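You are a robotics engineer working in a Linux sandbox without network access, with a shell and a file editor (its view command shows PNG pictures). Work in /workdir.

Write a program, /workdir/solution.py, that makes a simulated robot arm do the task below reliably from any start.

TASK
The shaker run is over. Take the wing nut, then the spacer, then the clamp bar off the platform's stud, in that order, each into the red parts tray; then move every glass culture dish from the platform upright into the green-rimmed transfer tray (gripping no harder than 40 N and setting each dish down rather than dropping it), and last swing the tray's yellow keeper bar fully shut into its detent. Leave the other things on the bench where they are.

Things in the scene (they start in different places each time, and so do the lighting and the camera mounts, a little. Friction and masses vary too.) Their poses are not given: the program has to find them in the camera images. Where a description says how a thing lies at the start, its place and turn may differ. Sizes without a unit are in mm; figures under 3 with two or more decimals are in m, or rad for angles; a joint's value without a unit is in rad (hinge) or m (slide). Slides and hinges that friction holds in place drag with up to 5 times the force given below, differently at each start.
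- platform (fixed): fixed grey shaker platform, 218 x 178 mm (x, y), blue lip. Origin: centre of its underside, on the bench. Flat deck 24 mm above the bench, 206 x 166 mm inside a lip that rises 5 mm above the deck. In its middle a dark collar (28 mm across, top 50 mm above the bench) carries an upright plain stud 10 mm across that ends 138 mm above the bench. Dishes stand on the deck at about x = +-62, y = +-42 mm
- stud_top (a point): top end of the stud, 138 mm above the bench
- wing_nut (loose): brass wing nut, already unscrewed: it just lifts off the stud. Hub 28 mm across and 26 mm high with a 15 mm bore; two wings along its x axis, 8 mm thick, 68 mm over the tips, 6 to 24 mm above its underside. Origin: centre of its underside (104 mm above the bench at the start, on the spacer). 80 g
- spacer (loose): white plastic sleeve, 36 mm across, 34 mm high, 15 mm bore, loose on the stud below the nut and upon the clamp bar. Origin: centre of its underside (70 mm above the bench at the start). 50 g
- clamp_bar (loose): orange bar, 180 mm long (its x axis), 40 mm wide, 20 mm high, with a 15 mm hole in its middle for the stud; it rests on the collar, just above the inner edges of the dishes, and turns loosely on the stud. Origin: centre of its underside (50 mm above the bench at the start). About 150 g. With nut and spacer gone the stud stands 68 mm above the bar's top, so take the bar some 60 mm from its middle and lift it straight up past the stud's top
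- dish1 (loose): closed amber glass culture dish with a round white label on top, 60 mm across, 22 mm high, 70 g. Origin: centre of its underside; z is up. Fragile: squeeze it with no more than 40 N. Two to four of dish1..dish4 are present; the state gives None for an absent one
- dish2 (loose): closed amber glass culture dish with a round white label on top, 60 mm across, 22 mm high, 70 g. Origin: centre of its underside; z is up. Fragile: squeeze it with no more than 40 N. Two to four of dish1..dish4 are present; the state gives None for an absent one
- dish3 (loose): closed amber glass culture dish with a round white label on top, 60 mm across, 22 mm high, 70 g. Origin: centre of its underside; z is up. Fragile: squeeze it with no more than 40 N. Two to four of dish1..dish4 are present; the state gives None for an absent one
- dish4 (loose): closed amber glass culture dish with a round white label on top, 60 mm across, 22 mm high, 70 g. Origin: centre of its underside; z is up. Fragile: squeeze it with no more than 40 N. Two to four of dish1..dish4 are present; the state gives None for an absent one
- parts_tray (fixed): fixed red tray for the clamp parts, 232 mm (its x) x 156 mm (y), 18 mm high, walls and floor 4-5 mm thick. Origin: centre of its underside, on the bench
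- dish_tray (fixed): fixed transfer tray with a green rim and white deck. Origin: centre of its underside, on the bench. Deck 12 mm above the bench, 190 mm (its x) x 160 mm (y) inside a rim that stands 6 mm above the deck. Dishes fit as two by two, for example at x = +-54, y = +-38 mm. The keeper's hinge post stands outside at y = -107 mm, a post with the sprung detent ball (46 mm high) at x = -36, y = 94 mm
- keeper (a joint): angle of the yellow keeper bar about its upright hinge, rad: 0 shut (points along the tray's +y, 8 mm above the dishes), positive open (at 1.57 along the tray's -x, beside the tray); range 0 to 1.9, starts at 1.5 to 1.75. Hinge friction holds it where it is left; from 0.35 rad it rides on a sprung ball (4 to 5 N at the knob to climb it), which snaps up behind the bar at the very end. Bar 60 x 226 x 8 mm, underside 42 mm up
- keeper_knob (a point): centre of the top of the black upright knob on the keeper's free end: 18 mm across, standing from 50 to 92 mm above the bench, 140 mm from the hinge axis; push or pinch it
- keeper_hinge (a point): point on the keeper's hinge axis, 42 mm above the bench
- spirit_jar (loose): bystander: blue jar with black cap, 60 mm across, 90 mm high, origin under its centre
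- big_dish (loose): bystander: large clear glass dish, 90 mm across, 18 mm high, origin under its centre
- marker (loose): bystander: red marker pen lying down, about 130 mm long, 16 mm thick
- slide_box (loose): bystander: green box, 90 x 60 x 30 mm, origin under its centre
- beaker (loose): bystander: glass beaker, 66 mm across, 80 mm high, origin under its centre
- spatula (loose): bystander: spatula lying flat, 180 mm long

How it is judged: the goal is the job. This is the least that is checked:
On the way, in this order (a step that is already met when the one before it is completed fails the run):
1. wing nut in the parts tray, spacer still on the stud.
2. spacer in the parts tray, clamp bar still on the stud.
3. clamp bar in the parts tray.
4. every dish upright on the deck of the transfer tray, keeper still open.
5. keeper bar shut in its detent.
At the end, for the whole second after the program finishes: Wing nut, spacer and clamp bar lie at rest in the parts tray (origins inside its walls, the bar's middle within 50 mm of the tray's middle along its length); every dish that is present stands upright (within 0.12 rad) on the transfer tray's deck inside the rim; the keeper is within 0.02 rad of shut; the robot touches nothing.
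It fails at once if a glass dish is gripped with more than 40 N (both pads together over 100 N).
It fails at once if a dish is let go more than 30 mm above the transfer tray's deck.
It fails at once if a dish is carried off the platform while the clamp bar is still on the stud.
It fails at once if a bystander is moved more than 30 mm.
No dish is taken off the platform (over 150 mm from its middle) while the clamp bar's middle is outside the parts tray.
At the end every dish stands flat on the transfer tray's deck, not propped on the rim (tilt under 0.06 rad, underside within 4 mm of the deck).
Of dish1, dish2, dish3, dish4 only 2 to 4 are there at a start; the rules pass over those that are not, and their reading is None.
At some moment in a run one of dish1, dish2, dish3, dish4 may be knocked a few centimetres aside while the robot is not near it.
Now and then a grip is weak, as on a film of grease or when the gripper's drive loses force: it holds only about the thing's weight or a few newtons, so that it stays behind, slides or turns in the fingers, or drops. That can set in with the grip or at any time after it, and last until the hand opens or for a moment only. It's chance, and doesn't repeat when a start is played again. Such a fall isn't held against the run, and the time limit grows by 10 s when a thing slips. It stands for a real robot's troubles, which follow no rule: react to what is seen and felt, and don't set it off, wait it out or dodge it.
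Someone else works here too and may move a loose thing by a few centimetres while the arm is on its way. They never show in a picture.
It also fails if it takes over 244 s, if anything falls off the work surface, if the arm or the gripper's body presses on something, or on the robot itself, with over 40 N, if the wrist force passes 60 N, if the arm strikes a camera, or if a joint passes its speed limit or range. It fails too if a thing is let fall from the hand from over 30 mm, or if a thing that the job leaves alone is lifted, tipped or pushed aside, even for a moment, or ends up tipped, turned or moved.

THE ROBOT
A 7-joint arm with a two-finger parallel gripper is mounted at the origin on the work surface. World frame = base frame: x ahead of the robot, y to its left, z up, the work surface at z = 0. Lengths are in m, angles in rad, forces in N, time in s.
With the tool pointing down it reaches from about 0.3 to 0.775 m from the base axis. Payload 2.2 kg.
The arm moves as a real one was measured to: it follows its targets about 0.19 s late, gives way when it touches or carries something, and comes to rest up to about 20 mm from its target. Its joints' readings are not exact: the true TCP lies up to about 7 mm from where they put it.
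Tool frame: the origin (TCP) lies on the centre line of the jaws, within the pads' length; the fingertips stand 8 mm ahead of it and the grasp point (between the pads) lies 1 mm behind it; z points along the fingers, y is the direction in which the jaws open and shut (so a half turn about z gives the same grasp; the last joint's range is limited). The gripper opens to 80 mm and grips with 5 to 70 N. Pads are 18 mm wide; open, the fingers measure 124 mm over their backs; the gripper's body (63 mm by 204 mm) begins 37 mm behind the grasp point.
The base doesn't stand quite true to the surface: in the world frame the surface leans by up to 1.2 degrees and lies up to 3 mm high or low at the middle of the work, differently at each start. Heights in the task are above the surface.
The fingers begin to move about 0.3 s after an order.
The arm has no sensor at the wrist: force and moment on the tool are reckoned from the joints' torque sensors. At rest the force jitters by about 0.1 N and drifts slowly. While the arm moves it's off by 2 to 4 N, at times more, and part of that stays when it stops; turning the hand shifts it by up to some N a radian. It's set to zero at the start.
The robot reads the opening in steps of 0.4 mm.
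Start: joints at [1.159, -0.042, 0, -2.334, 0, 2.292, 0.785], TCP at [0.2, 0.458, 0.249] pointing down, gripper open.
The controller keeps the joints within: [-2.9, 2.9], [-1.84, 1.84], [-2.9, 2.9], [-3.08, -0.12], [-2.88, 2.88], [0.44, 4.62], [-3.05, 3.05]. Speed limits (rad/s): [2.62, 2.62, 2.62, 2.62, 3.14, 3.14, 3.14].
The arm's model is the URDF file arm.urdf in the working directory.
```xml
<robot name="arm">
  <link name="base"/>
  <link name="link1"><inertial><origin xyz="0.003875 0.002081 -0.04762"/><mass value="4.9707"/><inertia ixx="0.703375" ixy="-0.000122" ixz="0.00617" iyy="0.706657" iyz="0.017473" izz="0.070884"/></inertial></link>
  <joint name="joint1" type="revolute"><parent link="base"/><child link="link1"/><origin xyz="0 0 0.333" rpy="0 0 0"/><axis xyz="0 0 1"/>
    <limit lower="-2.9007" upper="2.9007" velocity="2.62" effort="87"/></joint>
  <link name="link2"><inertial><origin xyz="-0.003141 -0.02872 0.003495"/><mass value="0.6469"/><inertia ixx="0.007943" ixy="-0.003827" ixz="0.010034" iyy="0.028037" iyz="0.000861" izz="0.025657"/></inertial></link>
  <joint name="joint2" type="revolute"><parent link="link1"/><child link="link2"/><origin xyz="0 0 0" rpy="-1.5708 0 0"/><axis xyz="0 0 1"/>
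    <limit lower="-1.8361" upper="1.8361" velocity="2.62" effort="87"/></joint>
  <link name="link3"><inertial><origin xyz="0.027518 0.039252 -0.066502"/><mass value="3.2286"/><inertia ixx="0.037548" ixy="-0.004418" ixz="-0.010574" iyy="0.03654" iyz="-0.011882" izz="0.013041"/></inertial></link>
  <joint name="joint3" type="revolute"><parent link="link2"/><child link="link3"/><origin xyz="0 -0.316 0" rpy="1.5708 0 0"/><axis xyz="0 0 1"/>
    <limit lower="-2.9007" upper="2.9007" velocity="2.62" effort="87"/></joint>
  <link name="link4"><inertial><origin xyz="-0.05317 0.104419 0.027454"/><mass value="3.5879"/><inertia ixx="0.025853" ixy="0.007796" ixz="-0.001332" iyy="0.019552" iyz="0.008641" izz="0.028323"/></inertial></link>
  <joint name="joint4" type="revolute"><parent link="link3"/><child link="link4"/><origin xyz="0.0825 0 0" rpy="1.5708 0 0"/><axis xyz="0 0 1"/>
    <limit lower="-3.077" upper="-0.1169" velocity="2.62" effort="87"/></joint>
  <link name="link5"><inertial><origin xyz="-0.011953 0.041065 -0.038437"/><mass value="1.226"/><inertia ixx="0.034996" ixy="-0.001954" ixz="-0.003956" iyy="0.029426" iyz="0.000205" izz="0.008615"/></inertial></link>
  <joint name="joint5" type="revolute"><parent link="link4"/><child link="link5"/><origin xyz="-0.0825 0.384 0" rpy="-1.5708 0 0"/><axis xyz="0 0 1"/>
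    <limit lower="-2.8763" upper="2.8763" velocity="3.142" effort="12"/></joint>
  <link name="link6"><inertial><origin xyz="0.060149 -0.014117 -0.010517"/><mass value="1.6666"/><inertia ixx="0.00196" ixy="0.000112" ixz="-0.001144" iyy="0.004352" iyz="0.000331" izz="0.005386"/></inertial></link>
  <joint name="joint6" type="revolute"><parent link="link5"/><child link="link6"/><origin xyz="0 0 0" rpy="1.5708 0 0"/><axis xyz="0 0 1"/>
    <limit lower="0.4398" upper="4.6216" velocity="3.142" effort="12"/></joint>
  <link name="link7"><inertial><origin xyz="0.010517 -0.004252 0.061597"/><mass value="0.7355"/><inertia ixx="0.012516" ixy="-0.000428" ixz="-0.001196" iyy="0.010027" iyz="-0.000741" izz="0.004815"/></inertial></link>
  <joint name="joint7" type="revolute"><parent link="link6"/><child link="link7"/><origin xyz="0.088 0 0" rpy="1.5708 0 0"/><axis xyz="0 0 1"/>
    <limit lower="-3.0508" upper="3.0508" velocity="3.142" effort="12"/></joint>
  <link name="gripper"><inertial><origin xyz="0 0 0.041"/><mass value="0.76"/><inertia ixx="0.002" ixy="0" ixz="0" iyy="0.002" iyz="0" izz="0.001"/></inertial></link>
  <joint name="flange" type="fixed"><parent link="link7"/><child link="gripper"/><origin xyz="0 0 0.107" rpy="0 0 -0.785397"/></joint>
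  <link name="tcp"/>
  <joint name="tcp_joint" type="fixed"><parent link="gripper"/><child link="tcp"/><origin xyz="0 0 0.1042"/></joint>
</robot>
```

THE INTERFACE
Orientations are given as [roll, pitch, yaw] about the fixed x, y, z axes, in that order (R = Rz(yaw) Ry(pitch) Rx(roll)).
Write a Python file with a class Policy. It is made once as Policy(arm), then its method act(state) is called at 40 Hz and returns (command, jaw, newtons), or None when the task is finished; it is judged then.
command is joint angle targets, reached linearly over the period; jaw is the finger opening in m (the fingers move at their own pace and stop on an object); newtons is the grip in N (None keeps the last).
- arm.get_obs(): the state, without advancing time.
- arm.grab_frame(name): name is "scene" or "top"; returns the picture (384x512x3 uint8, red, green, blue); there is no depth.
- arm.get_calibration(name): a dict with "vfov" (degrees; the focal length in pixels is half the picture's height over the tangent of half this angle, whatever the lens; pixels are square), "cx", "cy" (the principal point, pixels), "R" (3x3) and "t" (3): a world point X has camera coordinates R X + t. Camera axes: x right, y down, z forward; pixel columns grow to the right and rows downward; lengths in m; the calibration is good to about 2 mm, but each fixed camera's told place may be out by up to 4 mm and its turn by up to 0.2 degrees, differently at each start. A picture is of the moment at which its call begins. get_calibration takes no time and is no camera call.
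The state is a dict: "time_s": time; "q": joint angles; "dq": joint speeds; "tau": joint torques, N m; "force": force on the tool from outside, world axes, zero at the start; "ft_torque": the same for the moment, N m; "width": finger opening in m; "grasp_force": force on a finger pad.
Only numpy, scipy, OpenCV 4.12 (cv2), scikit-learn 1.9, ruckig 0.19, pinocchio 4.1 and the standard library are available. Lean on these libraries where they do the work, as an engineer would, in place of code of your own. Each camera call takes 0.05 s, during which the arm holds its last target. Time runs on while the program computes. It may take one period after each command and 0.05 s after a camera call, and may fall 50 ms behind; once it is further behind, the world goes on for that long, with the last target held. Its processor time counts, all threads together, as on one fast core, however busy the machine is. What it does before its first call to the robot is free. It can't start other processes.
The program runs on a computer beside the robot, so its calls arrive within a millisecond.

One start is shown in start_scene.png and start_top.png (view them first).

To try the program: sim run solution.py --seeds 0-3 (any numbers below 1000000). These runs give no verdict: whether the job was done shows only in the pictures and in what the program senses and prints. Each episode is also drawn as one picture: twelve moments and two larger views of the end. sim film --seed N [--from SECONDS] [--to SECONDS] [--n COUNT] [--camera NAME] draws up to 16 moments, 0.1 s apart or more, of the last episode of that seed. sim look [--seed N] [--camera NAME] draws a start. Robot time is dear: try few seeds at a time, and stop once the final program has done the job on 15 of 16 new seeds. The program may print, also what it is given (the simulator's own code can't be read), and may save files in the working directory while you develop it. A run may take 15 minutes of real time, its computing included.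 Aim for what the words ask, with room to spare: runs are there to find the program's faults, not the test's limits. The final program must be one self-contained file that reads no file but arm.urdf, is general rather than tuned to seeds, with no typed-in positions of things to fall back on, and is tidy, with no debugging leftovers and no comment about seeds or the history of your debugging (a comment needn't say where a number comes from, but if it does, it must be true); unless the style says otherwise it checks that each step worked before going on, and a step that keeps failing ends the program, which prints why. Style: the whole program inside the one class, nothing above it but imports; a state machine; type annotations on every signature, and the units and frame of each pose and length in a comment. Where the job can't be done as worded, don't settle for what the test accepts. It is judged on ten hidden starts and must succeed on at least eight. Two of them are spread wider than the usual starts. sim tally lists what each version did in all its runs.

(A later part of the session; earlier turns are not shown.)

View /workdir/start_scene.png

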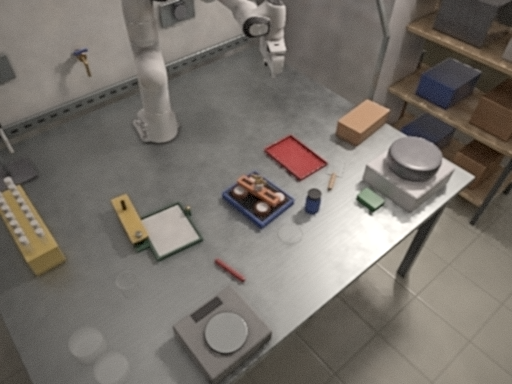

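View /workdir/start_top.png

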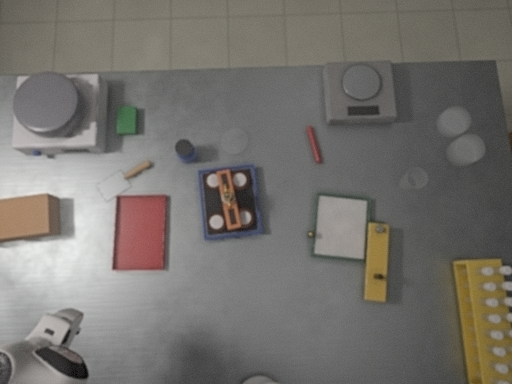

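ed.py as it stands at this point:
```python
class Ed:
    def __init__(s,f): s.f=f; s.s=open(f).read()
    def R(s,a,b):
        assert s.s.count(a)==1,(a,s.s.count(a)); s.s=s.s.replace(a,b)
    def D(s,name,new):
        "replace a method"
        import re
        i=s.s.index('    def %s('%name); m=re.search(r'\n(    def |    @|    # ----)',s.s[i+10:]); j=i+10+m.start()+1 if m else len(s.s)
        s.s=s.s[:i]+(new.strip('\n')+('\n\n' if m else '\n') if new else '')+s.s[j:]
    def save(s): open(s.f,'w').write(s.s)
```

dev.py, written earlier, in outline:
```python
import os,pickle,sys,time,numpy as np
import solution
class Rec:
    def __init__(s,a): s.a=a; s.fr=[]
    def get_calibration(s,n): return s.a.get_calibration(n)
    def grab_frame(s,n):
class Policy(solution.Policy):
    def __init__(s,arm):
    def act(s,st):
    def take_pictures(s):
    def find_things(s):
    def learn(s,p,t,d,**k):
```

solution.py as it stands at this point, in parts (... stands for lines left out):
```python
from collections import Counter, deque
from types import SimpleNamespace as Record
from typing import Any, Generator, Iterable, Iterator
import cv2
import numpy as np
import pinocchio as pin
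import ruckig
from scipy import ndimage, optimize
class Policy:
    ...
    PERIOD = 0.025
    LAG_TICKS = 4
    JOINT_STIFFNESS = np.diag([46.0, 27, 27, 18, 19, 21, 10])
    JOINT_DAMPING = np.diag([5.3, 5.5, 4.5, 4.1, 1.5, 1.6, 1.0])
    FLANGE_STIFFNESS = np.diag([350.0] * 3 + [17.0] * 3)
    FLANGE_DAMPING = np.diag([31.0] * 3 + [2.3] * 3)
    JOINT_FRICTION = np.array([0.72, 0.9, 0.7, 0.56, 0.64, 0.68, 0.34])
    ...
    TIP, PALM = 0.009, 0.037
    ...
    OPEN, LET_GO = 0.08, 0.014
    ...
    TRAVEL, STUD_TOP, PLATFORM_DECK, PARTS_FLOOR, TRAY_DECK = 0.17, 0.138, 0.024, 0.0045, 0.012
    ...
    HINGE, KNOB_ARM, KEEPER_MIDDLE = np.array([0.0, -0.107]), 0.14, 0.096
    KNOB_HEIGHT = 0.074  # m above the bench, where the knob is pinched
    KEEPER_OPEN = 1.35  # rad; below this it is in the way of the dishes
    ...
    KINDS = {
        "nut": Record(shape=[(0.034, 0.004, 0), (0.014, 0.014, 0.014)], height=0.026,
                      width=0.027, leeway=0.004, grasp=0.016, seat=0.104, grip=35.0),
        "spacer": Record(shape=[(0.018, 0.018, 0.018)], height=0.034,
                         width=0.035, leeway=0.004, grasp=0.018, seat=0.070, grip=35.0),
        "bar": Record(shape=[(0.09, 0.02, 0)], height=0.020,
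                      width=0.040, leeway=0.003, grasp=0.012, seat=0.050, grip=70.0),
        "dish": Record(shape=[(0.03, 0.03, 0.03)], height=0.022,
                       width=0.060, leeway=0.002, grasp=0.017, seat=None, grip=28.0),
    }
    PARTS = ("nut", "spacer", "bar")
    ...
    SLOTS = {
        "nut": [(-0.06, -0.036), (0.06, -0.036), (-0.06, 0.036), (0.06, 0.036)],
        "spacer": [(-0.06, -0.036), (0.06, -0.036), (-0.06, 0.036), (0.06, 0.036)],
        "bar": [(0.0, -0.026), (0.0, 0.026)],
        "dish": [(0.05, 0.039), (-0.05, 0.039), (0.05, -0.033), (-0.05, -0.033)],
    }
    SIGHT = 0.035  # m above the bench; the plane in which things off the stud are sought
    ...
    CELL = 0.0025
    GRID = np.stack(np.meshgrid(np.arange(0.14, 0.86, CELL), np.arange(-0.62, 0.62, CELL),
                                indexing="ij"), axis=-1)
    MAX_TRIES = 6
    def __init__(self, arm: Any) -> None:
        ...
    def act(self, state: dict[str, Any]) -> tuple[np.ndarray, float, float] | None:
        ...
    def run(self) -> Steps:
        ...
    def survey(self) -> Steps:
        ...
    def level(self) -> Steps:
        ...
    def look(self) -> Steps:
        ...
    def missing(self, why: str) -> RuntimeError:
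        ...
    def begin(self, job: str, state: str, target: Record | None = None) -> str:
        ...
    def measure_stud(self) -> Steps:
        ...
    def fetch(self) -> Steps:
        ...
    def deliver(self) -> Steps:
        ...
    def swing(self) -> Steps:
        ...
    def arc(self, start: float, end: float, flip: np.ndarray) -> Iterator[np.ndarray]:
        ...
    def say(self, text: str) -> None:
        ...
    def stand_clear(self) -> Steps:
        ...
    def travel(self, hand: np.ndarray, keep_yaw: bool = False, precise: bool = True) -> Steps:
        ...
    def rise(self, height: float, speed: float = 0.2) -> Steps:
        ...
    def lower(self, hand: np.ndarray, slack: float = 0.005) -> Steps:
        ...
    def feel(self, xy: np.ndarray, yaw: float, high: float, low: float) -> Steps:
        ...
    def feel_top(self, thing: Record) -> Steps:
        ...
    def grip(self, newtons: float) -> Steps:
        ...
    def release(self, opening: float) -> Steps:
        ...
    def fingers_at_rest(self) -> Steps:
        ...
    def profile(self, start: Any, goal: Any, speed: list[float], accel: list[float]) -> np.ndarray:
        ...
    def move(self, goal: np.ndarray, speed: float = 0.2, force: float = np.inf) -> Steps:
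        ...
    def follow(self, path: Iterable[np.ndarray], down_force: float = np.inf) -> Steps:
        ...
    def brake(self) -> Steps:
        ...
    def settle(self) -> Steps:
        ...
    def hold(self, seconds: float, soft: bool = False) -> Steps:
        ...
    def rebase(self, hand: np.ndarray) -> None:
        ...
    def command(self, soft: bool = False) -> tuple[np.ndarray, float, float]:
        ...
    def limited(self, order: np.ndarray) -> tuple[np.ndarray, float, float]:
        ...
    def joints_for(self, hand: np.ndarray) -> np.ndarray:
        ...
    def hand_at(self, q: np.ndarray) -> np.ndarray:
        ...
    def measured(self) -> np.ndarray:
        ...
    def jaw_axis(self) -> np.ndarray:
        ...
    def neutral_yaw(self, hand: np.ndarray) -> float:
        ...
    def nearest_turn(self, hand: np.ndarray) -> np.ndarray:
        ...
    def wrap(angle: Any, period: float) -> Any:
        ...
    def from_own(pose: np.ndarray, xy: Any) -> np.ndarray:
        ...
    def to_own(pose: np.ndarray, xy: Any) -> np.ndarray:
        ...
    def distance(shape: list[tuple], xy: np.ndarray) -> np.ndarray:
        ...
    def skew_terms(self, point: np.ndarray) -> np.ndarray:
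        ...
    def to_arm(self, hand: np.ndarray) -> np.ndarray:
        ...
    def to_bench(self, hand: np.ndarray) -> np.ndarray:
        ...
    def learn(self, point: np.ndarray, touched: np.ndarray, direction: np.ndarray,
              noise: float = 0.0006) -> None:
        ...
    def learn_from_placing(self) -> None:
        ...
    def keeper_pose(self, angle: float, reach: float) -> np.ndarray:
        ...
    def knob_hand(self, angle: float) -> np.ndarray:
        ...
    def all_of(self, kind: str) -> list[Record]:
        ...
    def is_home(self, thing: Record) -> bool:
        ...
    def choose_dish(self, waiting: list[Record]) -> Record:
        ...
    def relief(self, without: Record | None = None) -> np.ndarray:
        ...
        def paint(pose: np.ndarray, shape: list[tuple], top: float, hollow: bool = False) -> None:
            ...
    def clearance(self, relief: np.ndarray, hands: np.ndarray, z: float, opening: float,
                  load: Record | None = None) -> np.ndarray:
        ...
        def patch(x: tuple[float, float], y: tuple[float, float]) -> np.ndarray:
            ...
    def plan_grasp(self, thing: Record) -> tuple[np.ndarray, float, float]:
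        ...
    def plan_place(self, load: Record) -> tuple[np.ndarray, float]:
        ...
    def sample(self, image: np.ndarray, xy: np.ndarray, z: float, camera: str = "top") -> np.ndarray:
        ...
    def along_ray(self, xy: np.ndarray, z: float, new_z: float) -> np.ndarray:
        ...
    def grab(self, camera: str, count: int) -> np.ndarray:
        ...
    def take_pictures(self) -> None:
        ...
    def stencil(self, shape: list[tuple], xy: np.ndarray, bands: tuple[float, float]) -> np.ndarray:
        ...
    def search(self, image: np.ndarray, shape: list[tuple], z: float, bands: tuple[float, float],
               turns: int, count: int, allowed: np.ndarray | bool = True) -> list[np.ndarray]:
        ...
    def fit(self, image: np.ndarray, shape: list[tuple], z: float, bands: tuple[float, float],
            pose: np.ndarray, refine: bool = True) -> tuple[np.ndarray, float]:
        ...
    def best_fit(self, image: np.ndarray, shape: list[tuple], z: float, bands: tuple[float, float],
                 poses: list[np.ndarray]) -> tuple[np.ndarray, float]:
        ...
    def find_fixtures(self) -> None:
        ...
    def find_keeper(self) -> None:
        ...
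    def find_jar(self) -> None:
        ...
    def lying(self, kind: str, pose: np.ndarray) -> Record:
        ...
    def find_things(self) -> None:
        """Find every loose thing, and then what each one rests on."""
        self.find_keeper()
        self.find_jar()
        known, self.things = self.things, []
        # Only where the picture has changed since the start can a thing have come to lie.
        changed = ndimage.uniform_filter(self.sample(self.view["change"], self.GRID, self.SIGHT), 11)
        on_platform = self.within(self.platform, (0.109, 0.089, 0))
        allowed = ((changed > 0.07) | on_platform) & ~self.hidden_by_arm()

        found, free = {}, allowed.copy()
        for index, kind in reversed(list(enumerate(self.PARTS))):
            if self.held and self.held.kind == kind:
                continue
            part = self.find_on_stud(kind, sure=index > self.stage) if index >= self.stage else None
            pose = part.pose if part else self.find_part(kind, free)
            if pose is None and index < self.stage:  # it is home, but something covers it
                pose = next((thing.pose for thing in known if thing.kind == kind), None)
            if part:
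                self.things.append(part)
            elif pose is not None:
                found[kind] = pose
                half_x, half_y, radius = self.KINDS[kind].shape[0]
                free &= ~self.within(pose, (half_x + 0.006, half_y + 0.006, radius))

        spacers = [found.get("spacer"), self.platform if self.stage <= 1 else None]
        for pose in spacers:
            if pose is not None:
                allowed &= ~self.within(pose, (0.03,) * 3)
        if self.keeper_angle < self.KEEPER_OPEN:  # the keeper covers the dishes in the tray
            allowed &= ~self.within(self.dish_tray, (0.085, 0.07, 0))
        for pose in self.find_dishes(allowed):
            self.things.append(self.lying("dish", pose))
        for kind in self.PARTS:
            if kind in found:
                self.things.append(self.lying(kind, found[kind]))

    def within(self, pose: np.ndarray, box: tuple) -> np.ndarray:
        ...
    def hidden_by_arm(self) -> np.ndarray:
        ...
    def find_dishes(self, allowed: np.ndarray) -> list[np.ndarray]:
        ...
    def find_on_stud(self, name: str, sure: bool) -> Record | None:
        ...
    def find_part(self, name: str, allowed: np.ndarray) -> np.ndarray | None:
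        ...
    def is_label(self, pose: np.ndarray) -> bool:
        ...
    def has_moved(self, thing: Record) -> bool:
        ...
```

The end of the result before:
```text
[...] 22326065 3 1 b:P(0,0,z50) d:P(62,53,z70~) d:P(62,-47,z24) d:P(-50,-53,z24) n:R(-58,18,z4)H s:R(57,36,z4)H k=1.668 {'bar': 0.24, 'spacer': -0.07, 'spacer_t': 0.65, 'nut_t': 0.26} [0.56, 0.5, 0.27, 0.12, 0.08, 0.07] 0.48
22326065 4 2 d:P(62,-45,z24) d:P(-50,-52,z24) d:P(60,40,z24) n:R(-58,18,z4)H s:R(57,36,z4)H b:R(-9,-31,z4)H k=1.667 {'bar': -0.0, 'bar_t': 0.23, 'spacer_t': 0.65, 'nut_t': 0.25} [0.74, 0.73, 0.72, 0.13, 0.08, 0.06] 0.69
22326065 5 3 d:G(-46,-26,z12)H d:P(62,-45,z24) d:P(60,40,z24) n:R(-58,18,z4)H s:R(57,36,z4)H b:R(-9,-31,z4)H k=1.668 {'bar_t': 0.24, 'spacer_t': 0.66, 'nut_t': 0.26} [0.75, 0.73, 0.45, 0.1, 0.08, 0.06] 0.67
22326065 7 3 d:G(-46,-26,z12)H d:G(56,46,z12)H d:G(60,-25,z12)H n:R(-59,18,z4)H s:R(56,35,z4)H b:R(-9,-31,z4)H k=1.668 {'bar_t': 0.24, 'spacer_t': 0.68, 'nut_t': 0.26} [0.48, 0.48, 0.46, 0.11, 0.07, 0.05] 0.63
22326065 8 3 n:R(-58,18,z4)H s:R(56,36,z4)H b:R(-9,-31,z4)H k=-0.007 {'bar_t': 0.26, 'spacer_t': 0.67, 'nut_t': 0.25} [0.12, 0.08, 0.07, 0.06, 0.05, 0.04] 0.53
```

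```bash
cd /workdir; python - <<'E'
from ed import Ed
e=Ed('solution.py');R,D=e.R,e.D
R('''        changed = ndimage.uniform_filter(self.sample(self.view["change"], self.GRID, self.SIGHT), 11)
        on_platform = self.within(self.platform, (0.109, 0.089, 0))
        allowed = ((changed > 0.07) | on_platform) & ~self.hidden_by_arm()

        found, free = {}, allowed.copy()''','''        change = ndimage.uniform_filter(self.sample(self.view["change"], self.GRID, self.SIGHT), 5)
        changed = ndimage.maximum_filter(change, 21) > 0.12
        allowed = (changed | self.within(self.platform, (0.109, 0.089, 0))) & ~self.hidden_by_arm()

        seated, found, free = [], {}, allowed.copy()''')
R("                self.things.append(part)\n","                seated.append(part)\n")
R('''            self.things.append(self.lying("dish", pose))
''','''            self.things.append(self.lying("dish", pose))
        self.things += seated
''')
e.save()
E
cat > drop.py <<'E'
# development only: lets things fall on purpose, to exercise the recovery
import sys; sys.path.insert(0,'/workdir')
import dev,numpy as np,os
class Policy(dev.Policy):
    def __init__(s,arm):
        super().__init__(arm); s.todo=open('dropkinds').read().split(); s.t0=None; s.until=-1; s.rng=np.random.default_rng()
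    def act(s,st):
        r=super().act(st); t=st['time_s']
        if r is None: return r
        if s.held and s.held.kind in s.todo:
            if s.t0 is None: s.t0=t+s.rng.uniform(.6,2.4)
            if t>s.t0: s.todo.remove(s.held.kind); s.until=t+.45; s.w=min(.08,s.held.width+.008); s.t0=None; s.say('TEST DROP %s at %s'%(s.held.kind,s.measured().round(2)))
        if t<s.until: r=(r[0],s.w,r[2])
        return r
E
echo "nut spacer bar dish" > dropkinds; sim run drop.py --seeds 3-6 | grep -v learn | cut -c1-260
```

```text
seed 3: ran (139.38 s, 5.68 s of it while the program computed)
  peaks (forces smoothed over 0.04 s; joint_speed as a share of its limit): {'wrist_N': 16.35, 'joint_speed': 0.69}; upsets: ['dish3 knocked at 29.9 s']
  printed:
    [ 12.9 s] d:P(-60,43,z24) b:P(0,0,z50) s:P(0,0,z70) n:P(0,0,z104) k=1.645 {'bar': 0.18, 'spacer': 0.07, 'nut': 0.42} [0.44, 0.18, 0.08, 0.07, 0.05, 0.02]
    [ 17.6 s]   grip nut w=26.4 f=35.0 shift [-0.   0.  -0.1  0. ]
    [ 19.0 s] TEST DROP nut at [ 0.58 -0.06  0.17 -0.  ]
    [ 20.3 s] nut: it slipped out of the fingers
    [ 21.6 s] d:P(-60,43,z24) b:P(0,0,z50) s:P(0,0,z70) n:R(-36,-133,z0) k=1.644 {'bar': 0.15, 'spacer': 0.5, 'nut': 0.09, 'nut_t': 0.26} [0.43, 0.19, 0.1, 0.04, 0.04, -0.0]
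    [ 26.1 s]   grip nut w=27.5 f=35.0 shift [ 0.   0.  -0.   0.1]
    [ 32.7 s] b:P(0,0,z50) s:P(0,0,z70) n:R(-57,14,z4) k=1.645 {'bar': 0.15, 'spacer': 0.51, 'nut': 0.1, 'nut_t': 0.31} [0.18, 0.1, 0.05, 0.03, 0.01, -0.01]
    [ 37.7 s]   grip measuring the stud w=9.4 f=39.9 shift [1.2 0.2 0.1 0.6]
    [ 41.1 s]   grip measuring the stud w=9.4 f=40.0 shift [ 0.  -0.8  0.   0.9]
    [ 48.4 s]   grip spacer w=34.4 f=35.0 shift [ 0.3 -0.   0.2 -0. ]
    [ 50.0 s] TEST DROP spacer at [ 0.59 -0.07  0.18 -0.61]
    [ 51.3 s] spacer: it slipped out of the fingers
    [ 52.9 s] b:P(0,0,z50) n:R(-57,14,z4) s:P(62,45,z24) k=1.644 {'bar': 0.3, 'spacer': 0.06, 'nut': 0.1, 'nut_t': 0.31, 'spacer_t': 0.4} [0.11, 0.09, 0.07, 0.04, 0.02, 0.01]
    [ 58.3 s]   grip spacer w=59.4 f=35.0 shift [ 0.   0.  -0.1  0. ]
    [ 66.1 s] d:R(67,-2,z4) b:P(0,0,z50) n:R(-57,14,z4) s:P(-44,17,z24) k=1.645 {'bar': 0.28, 'spacer': -0.13, 'nut': 0.1, 'nut_t': 0.31, 'spacer_t': 0.35} [0.61, 0.12, 0.07, 0.07, 0.06, -0.11]
    [ 70.3 s] spacer: the fingers met something 32 mm too high
    [ 72.7 s] d:R(67,-2,z4) b:P(0,0,z50) n:R(-57,14,z4) s:P(-44,17,z24) k=1.644 {'bar': 0.28, 'spacer': 0.02, 'nut': 0.1, 'nut_t': 0.31, 'spacer_t': 0.36} [0.61, 0.12, 0.09, 0.07, 0.03, -0.09]
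    [ 76.8 s] spacer: the fingers met something 35 mm too high
    [ 79.3 s] d:R(67,-2,z4) b:P(0,0,z50) n:R(-57,14,z4) s:R(72,-97,z0) k=1.644 {'bar': 0.28, 'spacer': -0.06, 'nut': 0.1, 'nut_t': 0.32, 'spacer_t': 0.29} [0.61, 0.1, 0.09, 0.05, 0.0, -0.06]
    [ 84.9 s]   grip spacer w=34.8 f=34.8 shift [ 0.  -0.  -0.1 -0. ]
    [ 92.4 s] d:R(67,-2,z4) b:P(0,0,z50) n:R(-57,14,z4) s:R(11,9,z4) k=1.644 {'bar': 0.28, 'spacer': -0.11, 'nut': 0.1, 'nut_t': 0.31, 'spacer_t': 0.59} [0.61, 0.11, 0.09, 0.04, 0.0, -0.06]
    [ 97.3 s]   grip bar w=39.8 f=69.0 shift [ 0.  -0.  -0.1 -0. ]
    [ 98.9 s] TEST DROP bar at [ 0.57 -0.04  0.17 -1.16]
    [100.2 s] bar: it slipped out of the fingers
    [101.6 s] d:R(67,-2,z4) d:P(-40,22,z24) n:R(-57,14,z4) s:R(11,9,z4) b:P(-50,-64,z29~) k=1.645 {'bar': 0.0, 'spacer': -0.11, 'nut': 0.1, 'nut_t': 0.31, 'spacer_t': 0.58, 'bar_t': 0.39} [0.7, 0.61, 0.11, 0.04, 0.0, 0.0]
    [112.2 s]   grip bar w=39.8 f=35.0 shift [-0.1 -0.  -0.2 -0. ]
    [115.2 s] bar: met something 34 mm above the floor
    [117.6 s] d:R(67,-2,z4) d:P(-40,22,z24) n:R(-57,14,z4) s:R(11,9,z4) k=1.645 {'bar': 0.0, 'spacer': -0.11, 'nut': 0.1, 'nut_t': 0.31, 'spacer_t': 0.58, 'bar_t': 0.39} [0.7, 0.62, 0.04, 0.02, -0.01, -0.03]
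    [121.6 s] bar: met something 33 mm above the floor
    [123.9 s] d:R(67,-2,z4) d:P(-40,22,z24) n:R(-57,14,z4) s:R(11,9,z4) k=1.645 {'bar': 0.0, 'spacer': -0.11, 'nut': 0.1, 'nut_t': 0.31, 'spacer_t': 0.58, 'bar_t': 0.39} [0.71, 0.62, 0.05, 0.02, 0.01, -0.03]
    [127.3 s] bar: met something 32 mm above the floor
    [129.6 s] d:R(67,-2,z4) d:P(-40,22,z24) n:R(-57,14,z4) s:R(11,9,z4) k=1.645 {'bar': 0.0, 'spacer': -0.11, 'nut': 0.1, 'nut_t': 0.32, 'spacer_t': 0.58, 'bar_t': 0.39} [0.71, 0.61, 0.06, 0.02, -0.01, -0.03]
    [132.6 s] bar: met something 32 mm above the floor
    [134.9 s] d:R(67,-2,z4) d:P(-40,22,z24) n:R(-57,14,z4) s:R(11,9,z4) k=1.645 {'bar': 0.0, 'spacer': -0.11, 'nut': 0.1, 'nut_t': 0.31, 'spacer_t': 0.58, 'bar_t': 0.39} [0.71, 0.61, 0.06, 0.02, -0.01, -0.03]
    [138.0 s] bar: met something 32 mm above the floor
    [138.0 s] giving up, bar failed 6 times: met something 32 mm above the floor
    data/r22362345.pkl skew [ 3.4  0.1  3.6  0.2 -1.2  7.7 -1.  11.9  2.4]
seed 4: ran (101.64 s, 4.89 s of it while the program computed)
  peaks (forces smoothed over 0.04 s; joint_speed as a share of its limit): {'wrist_N': 10.5, 'joint_speed': 0.59}
  printed:
    [ 11.7 s] d:P(-63,-40,z24) d:P(60,-45,z24) d:P(-61,39,z24) b:P(0,0,z50) s:P(0,0,z70) n:P(0,0,z104) k=1.698 {'bar': 0.15, 'spacer': 0.12, 'nut': 0.47} [0.56, 0.47, 0.25, 0.06, 0.02, -0.03]
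    [ 16.5 s]   grip nut w=26.4 f=35.0 shift [-0.  -0.  -0.1  0. ]
    [ 18.6 s] TEST DROP nut at [ 0.5   0.06  0.18 -0.11]
    [ 19.8 s] nut: it slipped out of the fingers
    [ 22.1 s] d:P(-63,-40,z24) d:P(60,-45,z24) d:P(-61,39,z24) b:P(0,0,z50) s:P(0,0,z70) n:P(-29,136,z0) k=1.698 {'bar': 0.16, 'spacer': 0.5, 'nut': 0.11, 'nut_t': 0.28} [0.55, 0.49, 0.26, 0.04, 0.01, -0.05]
    [ 27.1 s]   grip nut w=25.7 f=35.0 shift [ 0. -0. -0.  0.]
    [ 34.4 s] d:P(-63,-40,z24) d:P(60,-45,z24) d:P(-61,39,z24) b:P(0,0,z50) s:P(0,0,z70) n:R(-67,21,z4) k=1.698 {'bar': 0.16, 'spacer': 0.5, 'nut': 0.09, 'nut_t': 0.25} [0.55, 0.49, 0.27, 0.04, 0.01, -0.05]
    [ 39.1 s]   grip measuring the stud w=9.4 f=40.0 shift [  6.6  -4.    0.1 -11.2]
    [ 42.5 s]   grip measuring the stud w=9.4 f=40.0 shift [0.9 2.3 0.1 4. ]
    [ 50.0 s]   grip spacer w=35.5 f=35.0 shift [ 0.  0.  0. -0.]
    [ 50.6 s] TEST DROP spacer at [ 0.48  0.27  0.15 -1.43]
    [ 52.0 s] spacer: it slipped out of the fingers
    [ 53.4 s] d:P(-63,-40,z24) d:P(-61,39,z24) d:P(60,-45,z24) b:P(0,0,z50) s:P(0,0,z70) n:R(-66,21,z4) k=1.698 {'bar': 0.15, 'spacer': 0.45, 'nut': 0.09, 'nut_t': 0.29} [0.48, 0.48, 0.27, 0.04, 0.01, -0.0]
    [ 57.8 s]   grip spacer w=34.4 f=35.0 shift [ 0.   0.   0.1 -0. ]
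    [ 66.1 s] d:P(-63,-40,z24) d:R(60,37,z4) d:P(60,-45,z24) d:P(-61,39,z24) b:P(0,0,z50) n:R(-67,21,z4) s:P(199,194,z0) k=1.698 {'bar': 0.29, 'spacer': -0.24, 'nut': 0.09, 'nut_t': 0.26, 'spacer_t': 0.28} [0.51, 0.48, 0.34, 0.28, 0.06, 0.03]
    [ 68.9 s] spacer: it has moved since the last picture
    [ 70.1 s] d:P(-63,-41,z24) d:R(60,37,z4) d:P(60,-44,z24) d:P(-61,39,z24) b:P(0,0,z50) n:R(-66,21,z4) s:P(419,-185,z0) k=1.698 {'bar': 0.23, 'spacer': -0.09, 'nut': 0.09, 'nut_t': 0.29, 'spacer_t': 0.1} [0.52, 0.45, 0.34, 0.27, 0.04, 0.01]
    [ 77.0 s]   grip spacer w=0.4 f=0.0 shift [-0.5  0.1 -0.1  0.6]
    [ 78.2 s] spacer: gripped 0 mm instead of 35
    [ 81.0 s] d:P(-63,-40,z24) d:R(60,37,z4) d:P(60,-45,z24) d:P(-61,39,z24) b:P(0,0,z50) n:R(-66,21,z4) s:P(302,102,z0) k=1.697 {'bar': 0.27, 'spacer': -0.27, 'nut': 0.09, 'nut_t': 0.26, 'spacer_t': 0.11} [0.54, 0.4, 0.36, 0.28, 0.03, 0.02]
    [ 86.1 s]   grip spacer w=0.4 f=0.0 shift [-0.  -0.  -0.   0.1]
    [ 87.3 s] spacer: gripped 0 mm instead of 35
    [ 89.1 s] d:P(-63,-41,z24) d:R(60,37,z4) d:P(60,-45,z24) d:P(-61,39,z24) b:P(0,0,z50) n:R(-66,21,z4) s:P(419,-184,z0) k=1.698 {'bar': 0.27, 'spacer': -0.27, 'nut': 0.09, 'nut_t': 0.27, 'spacer_t': 0.09} [0.54, 0.4, 0.36, 0.28, 0.03, 0.01]
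    [ 92.3 s] spacer: it has moved since the last picture
    [ 94.0 s] d:P(-63,-41,z24) d:R(60,37,z4) d:P(60,-45,z24) d:P(-61,39,z24) b:P(0,0,z50) n:R(-66,22,z4) s:P(302,100,z0) k=1.698 {'bar': 0.27, 'spacer': -0.28, 'nut': 0.09, 'nut_t': 0.26, 'spacer_t': 0.15} [0.54, 0.4, 0.36, 0.28, 0.03, 0.01]
    [ 99.0 s]   grip spacer w=0.4 f=0.0 shift [-0. -0. -0.  0.]
    [100.2 s] spacer: gripped 0 mm instead of 35
    [100.2 s] giving up, spacer failed 6 times: gripped 0 mm instead of 35
    data/r22358381.pkl skew [  5.1  -0.4   3.9  -0.6   0.1  -0.5   7.8 -10.6  -4.3]
seed 5: ran (92.19 s, 3.92 s of it while the program computed)
  peaks (forces smoothed over 0.04 s; joint_speed as a share of its limit): {'wrist_N': 11.53, 'joint_speed': 0.66}; upsets: ['dish4 knocked at 50.3 s']
  printed:
    [ 12.4 s] d:P(-63,-41,z24) d:P(63,44,z24) b:P(0,0,z50) s:P(0,0,z70) n:P(0,0,z104) k=1.678 {'bar': 0.25, 'spacer': 0.06, 'nut': 0.44} [0.59, 0.26, 0.06, 0.04, 0.0, -0.02]
    [ 17.3 s]   grip nut w=26.4 f=35.0 shift [ 1.6  0.2  0.6 -0.1]
    [ 19.1 s] TEST DROP nut at [ 0.47  0.23  0.18 -0.57]
    [ 20.3 s] nut: it slipped out of the fingers
    [ 21.6 s] d:P(-63,-40,z24) d:P(63,44,z24) b:P(0,0,z50) s:P(0,0,z70) n:R(-81,-57,z4) k=1.679 {'bar': 0.21, 'spacer': 0.52, 'nut': 0.02, 'nut_t': 0.33} [0.59, 0.25, 0.07, 0.06, 0.05, 0.03]
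    [ 26.3 s]   grip measuring the stud w=9.4 f=40.0 shift [ 0.1 -1.5 -0.1 -2.4]
    [ 29.8 s]   grip measuring the stud w=9.4 f=40.0 shift [2.5 0.1 0.1 1.4]
    [ 37.7 s]   grip spacer w=34.8 f=35.0 shift [-0.   0.4  0.   0.6]
    [ 39.1 s] TEST DROP spacer at [ 0.53  0.09  0.19 -0.09]
    [ 40.5 s] spacer: it slipped out of the fingers
    [ 42.0 s] d:P(-63,-40,z24) d:P(63,44,z24) b:P(0,0,z50) n:R(-81,-57,z4) s:R(-7,-113,z0) k=1.679 {'bar': 0.37, 'spacer': 0.07, 'nut': 0.02, 'nut_t': 0.32, 'spacer_t': 0.27} [0.59, 0.24, 0.07, 0.07, 0.06, 0.06]
    [ 47.8 s]   grip spacer w=44.9 f=35.0 shift [ 0.  -0.  -0.1 -0. ]
    [ 55.3 s] d:R(68,-12,z4) b:P(0,0,z50) n:R(-81,-57,z4) s:R(-280,321,z0) k=1.679 {'bar': 0.37, 'spacer': 0.08, 'nut': 0.02, 'nut_t': 0.32, 'spacer_t': 0.29} [0.29, 0.24, 0.07, 0.07, 0.06, 0.05]
    [ 59.1 s] spacer: it has moved since the last picture
    [ 60.8 s] d:R(68,-12,z4) b:P(0,0,z50) n:R(-81,-57,z4) s:R(-280,321,z0) k=1.679 {'bar': 0.34, 'spacer': 0.06, 'nut': 0.02, 'nut_t': 0.32, 'spacer_t': 0.29} [0.28, 0.24, 0.07, 0.07, 0.06, 0.05]
    [ 67.3 s]   grip spacer w=0.4 f=0.0 shift [-0.  -0.  -0.1  0. ]
    [ 68.5 s] spacer: gripped 0 mm instead of 35
    [ 71.3 s] d:R(68,-12,z4) b:P(0,0,z50) n:R(-81,-57,z4) s:P(11,-9,z70) k=1.679 {'bar': 0.34, 'spacer': 0.06, 'nut': 0.02, 'nut_t': 0.32, 'spacer_t': 0.13} [0.29, 0.24, 0.08, 0.06, 0.06, 0.01]
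    [ 77.1 s]   grip spacer w=0.4 f=1.2 shift [-0.6  9.   0.2  7.3]
    [ 78.3 s] spacer: gripped 0 mm instead of 35
    [ 80.3 s] d:P(-63,-40,z24) d:R(68,-12,z4) b:P(0,0,z50) n:R(-81,-57,z4) s:P(48,13,z70) k=1.678 {'bar': 0.37, 'spacer': 0.05, 'nut': 0.02, 'nut_t': 0.32, 'spacer_t': 0.12} [0.28, 0.24, 0.07, 0.06, 0.03, 0.0]
    [ 83.3 s] spacer: it has moved since the last picture
    [ 84.9 s] d:P(-63,-40,z24) d:R(68,-12,z4) b:P(0,0,z50) n:R(-81,-57,z4) s:P(11,-9,z70) k=1.679 {'bar': 0.37, 'spacer': 0.08, 'nut': 0.02, 'nut_t': 0.32, 'spacer_t': 0.13} [0.29, 0.24, 0.07, 0.06, 0.04, 0.0]
    [ 89.6 s]   grip spacer w=0.4 f=1.2 shift [-0.6  8.1  0.4 10.9]
    [ 90.8 s] spacer: gripped 0 mm instead of 35
    [ 90.8 s] giving up, spacer failed 6 times: gripped 0 mm instead of 35
    data/r22357636.pkl skew [ 4.   0.3  0.9 -1.5 -0.1 -0.3  3.1 -3.9 14.9]
seed 6: ran (60.15 s, 3.48 s of it while the program computed)
  peaks (forces smoothed over 0.04 s; joint_speed as a share of its limit): {'wrist_N': 14.04, 'joint_speed': 0.62}; upsets: ['dish1 knocked at 19.6 s']
  printed:
    [ 13.2 s] d:P(57,-41,z24) d:P(-70,-42,z24) d:P(63,40,z24) b:P(0,0,z50) s:P(0,0,z70) n:P(0,0,z104) k=1.745 {'bar': 0.14, 'spacer': 0.14, 'nut': 0.38} [0.49, 0.39, 0.31, 0.04, 0.01, -0.0]
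    [ 17.9 s]   grip nut w=26.1 f=35.0 shift [-0.  -0.  -0.1 -0. ]
    [ 18.6 s] TEST DROP nut at [0.52 0.24 0.17 0.01]
    [ 19.9 s] nut: it slipped out of the fingers
    [ 21.4 s] d:P(-71,-42,z24) d:P(56,-54,z24) b:P(0,0,z50) s:P(0,0,z70) n:P(0,0,z104) k=1.746 {'bar': 0.13, 'spacer': 0.1, 'nut': 0.42} [0.42, 0.39, 0.23, 0.03, 0.01, 0.0]
    [ 26.3 s]   grip nut w=26.4 f=35.0 shift [ 0.1 -0.3 -0.1 -0.5]
    [ 34.0 s] d:P(-71,-41,z24) d:P(56,-54,z24) b:P(0,0,z50) s:P(0,0,z70) n:R(-58,22,z4) k=1.745 {'bar': 0.14, 'spacer': 0.42, 'nut': 0.1, 'nut_t': 0.18} [0.42, 0.4, 0.23, 0.01, -0.0, -0.01]
    [ 38.3 s]   grip measuring the stud w=9.4 f=40.1 shift [10.  -0.  -0.  -6.2]
    [ 41.7 s]   grip measuring the stud w=9.4 f=40.0 shift [ 0.4 -2.8 -0.3 -1.9]
    [ 48.4 s]   grip spacer w=34.4 f=35.0 shift [ 0.  0.  0. -0.]
    [ 50.6 s] TEST DROP spacer at [ 0.72  0.    0.19 -0.05]
    [ 52.0 s] spacer: it slipped out of the fingers
    [ 54.7 s] d:P(-70,-42,z24) d:P(56,-54,z24) b:P(0,0,z50) n:R(-59,22,z4) s:R(104,107,z0) k=1.745 {'bar': 0.25, 'spacer': -0.13, 'nut': 0.1, 'nut_t': 0.17, 'spacer_t': 0.23} [0.42, 0.39, 0.22, 0.03, 0.02, 0.0]
    [ 54.7 s] spacer: it lies out of reach
    [ 55.5 s] d:P(-71,-42,z24) d:P(56,-54,z24) b:P(0,0,z50) n:R(-59,22,z4) s:R(105,107,z0) k=1.745 {'bar': 0.25, 'spacer': -0.14, 'nut': 0.1, 'nut_t': 0.18, 'spacer_t': 0.23} [0.41, 0.39, 0.23, 0.03, 0.03, 0.0]
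    [ 55.5 s] spacer: it lies out of reach
    [ 56.4 s] d:P(-71,-41,z24) d:P(56,-54,z24) b:P(0,0,z50) n:R(-59,22,z4) s:R(105,107,z0) k=1.745 {'bar': 0.25, 'spacer': -0.14, 'nut': 0.1, 'nut_t': 0.17, 'spacer_t': 0.23} [0.42, 0.39, 0.22, 0.03, 0.03, -0.01]
    [ 56.4 s] spacer: it lies out of reach
    [ 57.2 s] d:P(-71,-41,z24) d:P(56,-54,z24) b:P(0,0,z50) n:R(-59,22,z4) s:R(105,107,z0) k=1.745 {'bar': 0.25, 'spacer': -0.13, 'nut': 0.1, 'nut_t': 0.17, 'spacer_t': 0.22} [0.42, 0.39, 0.23, 0.03, 0.02, -0.0]
    [ 57.2 s] spacer: it lies out of reach
    [ 58.1 s] d:P(-70,-41,z24) d:P(56,-54,z24) b:P(0,0,z50) n:R(-59,22,z4) s:R(105,107,z0) k=1.745 {'bar': 0.25, 'spacer': -0.15, 'nut': 0.1, 'nut_t': 0.17, 'spacer_t': 0.22} [0.42, 0.39, 0.23, 0.03, 0.03, -0.01]
    [ 58.1 s] spacer: it lies out of reach
    [ 58.1 s] giving up, spacer failed 6 times: it lies out of reach
    data/r22355098.pkl skew [ 7.5  0.4  5.  -0.4  0.2 -0.2  7.5 -9.5  4.3]
seed 3 drawn, picture: /workdir/pics/film_32_3.png
seed 4 drawn, picture: /workdir/pics/film_32_4.png
seed 5 drawn, picture: /workdir/pics/film_32_5.png
seed 6 drawn, picture: /workdir/pics/film_32_6.png
4 run
```

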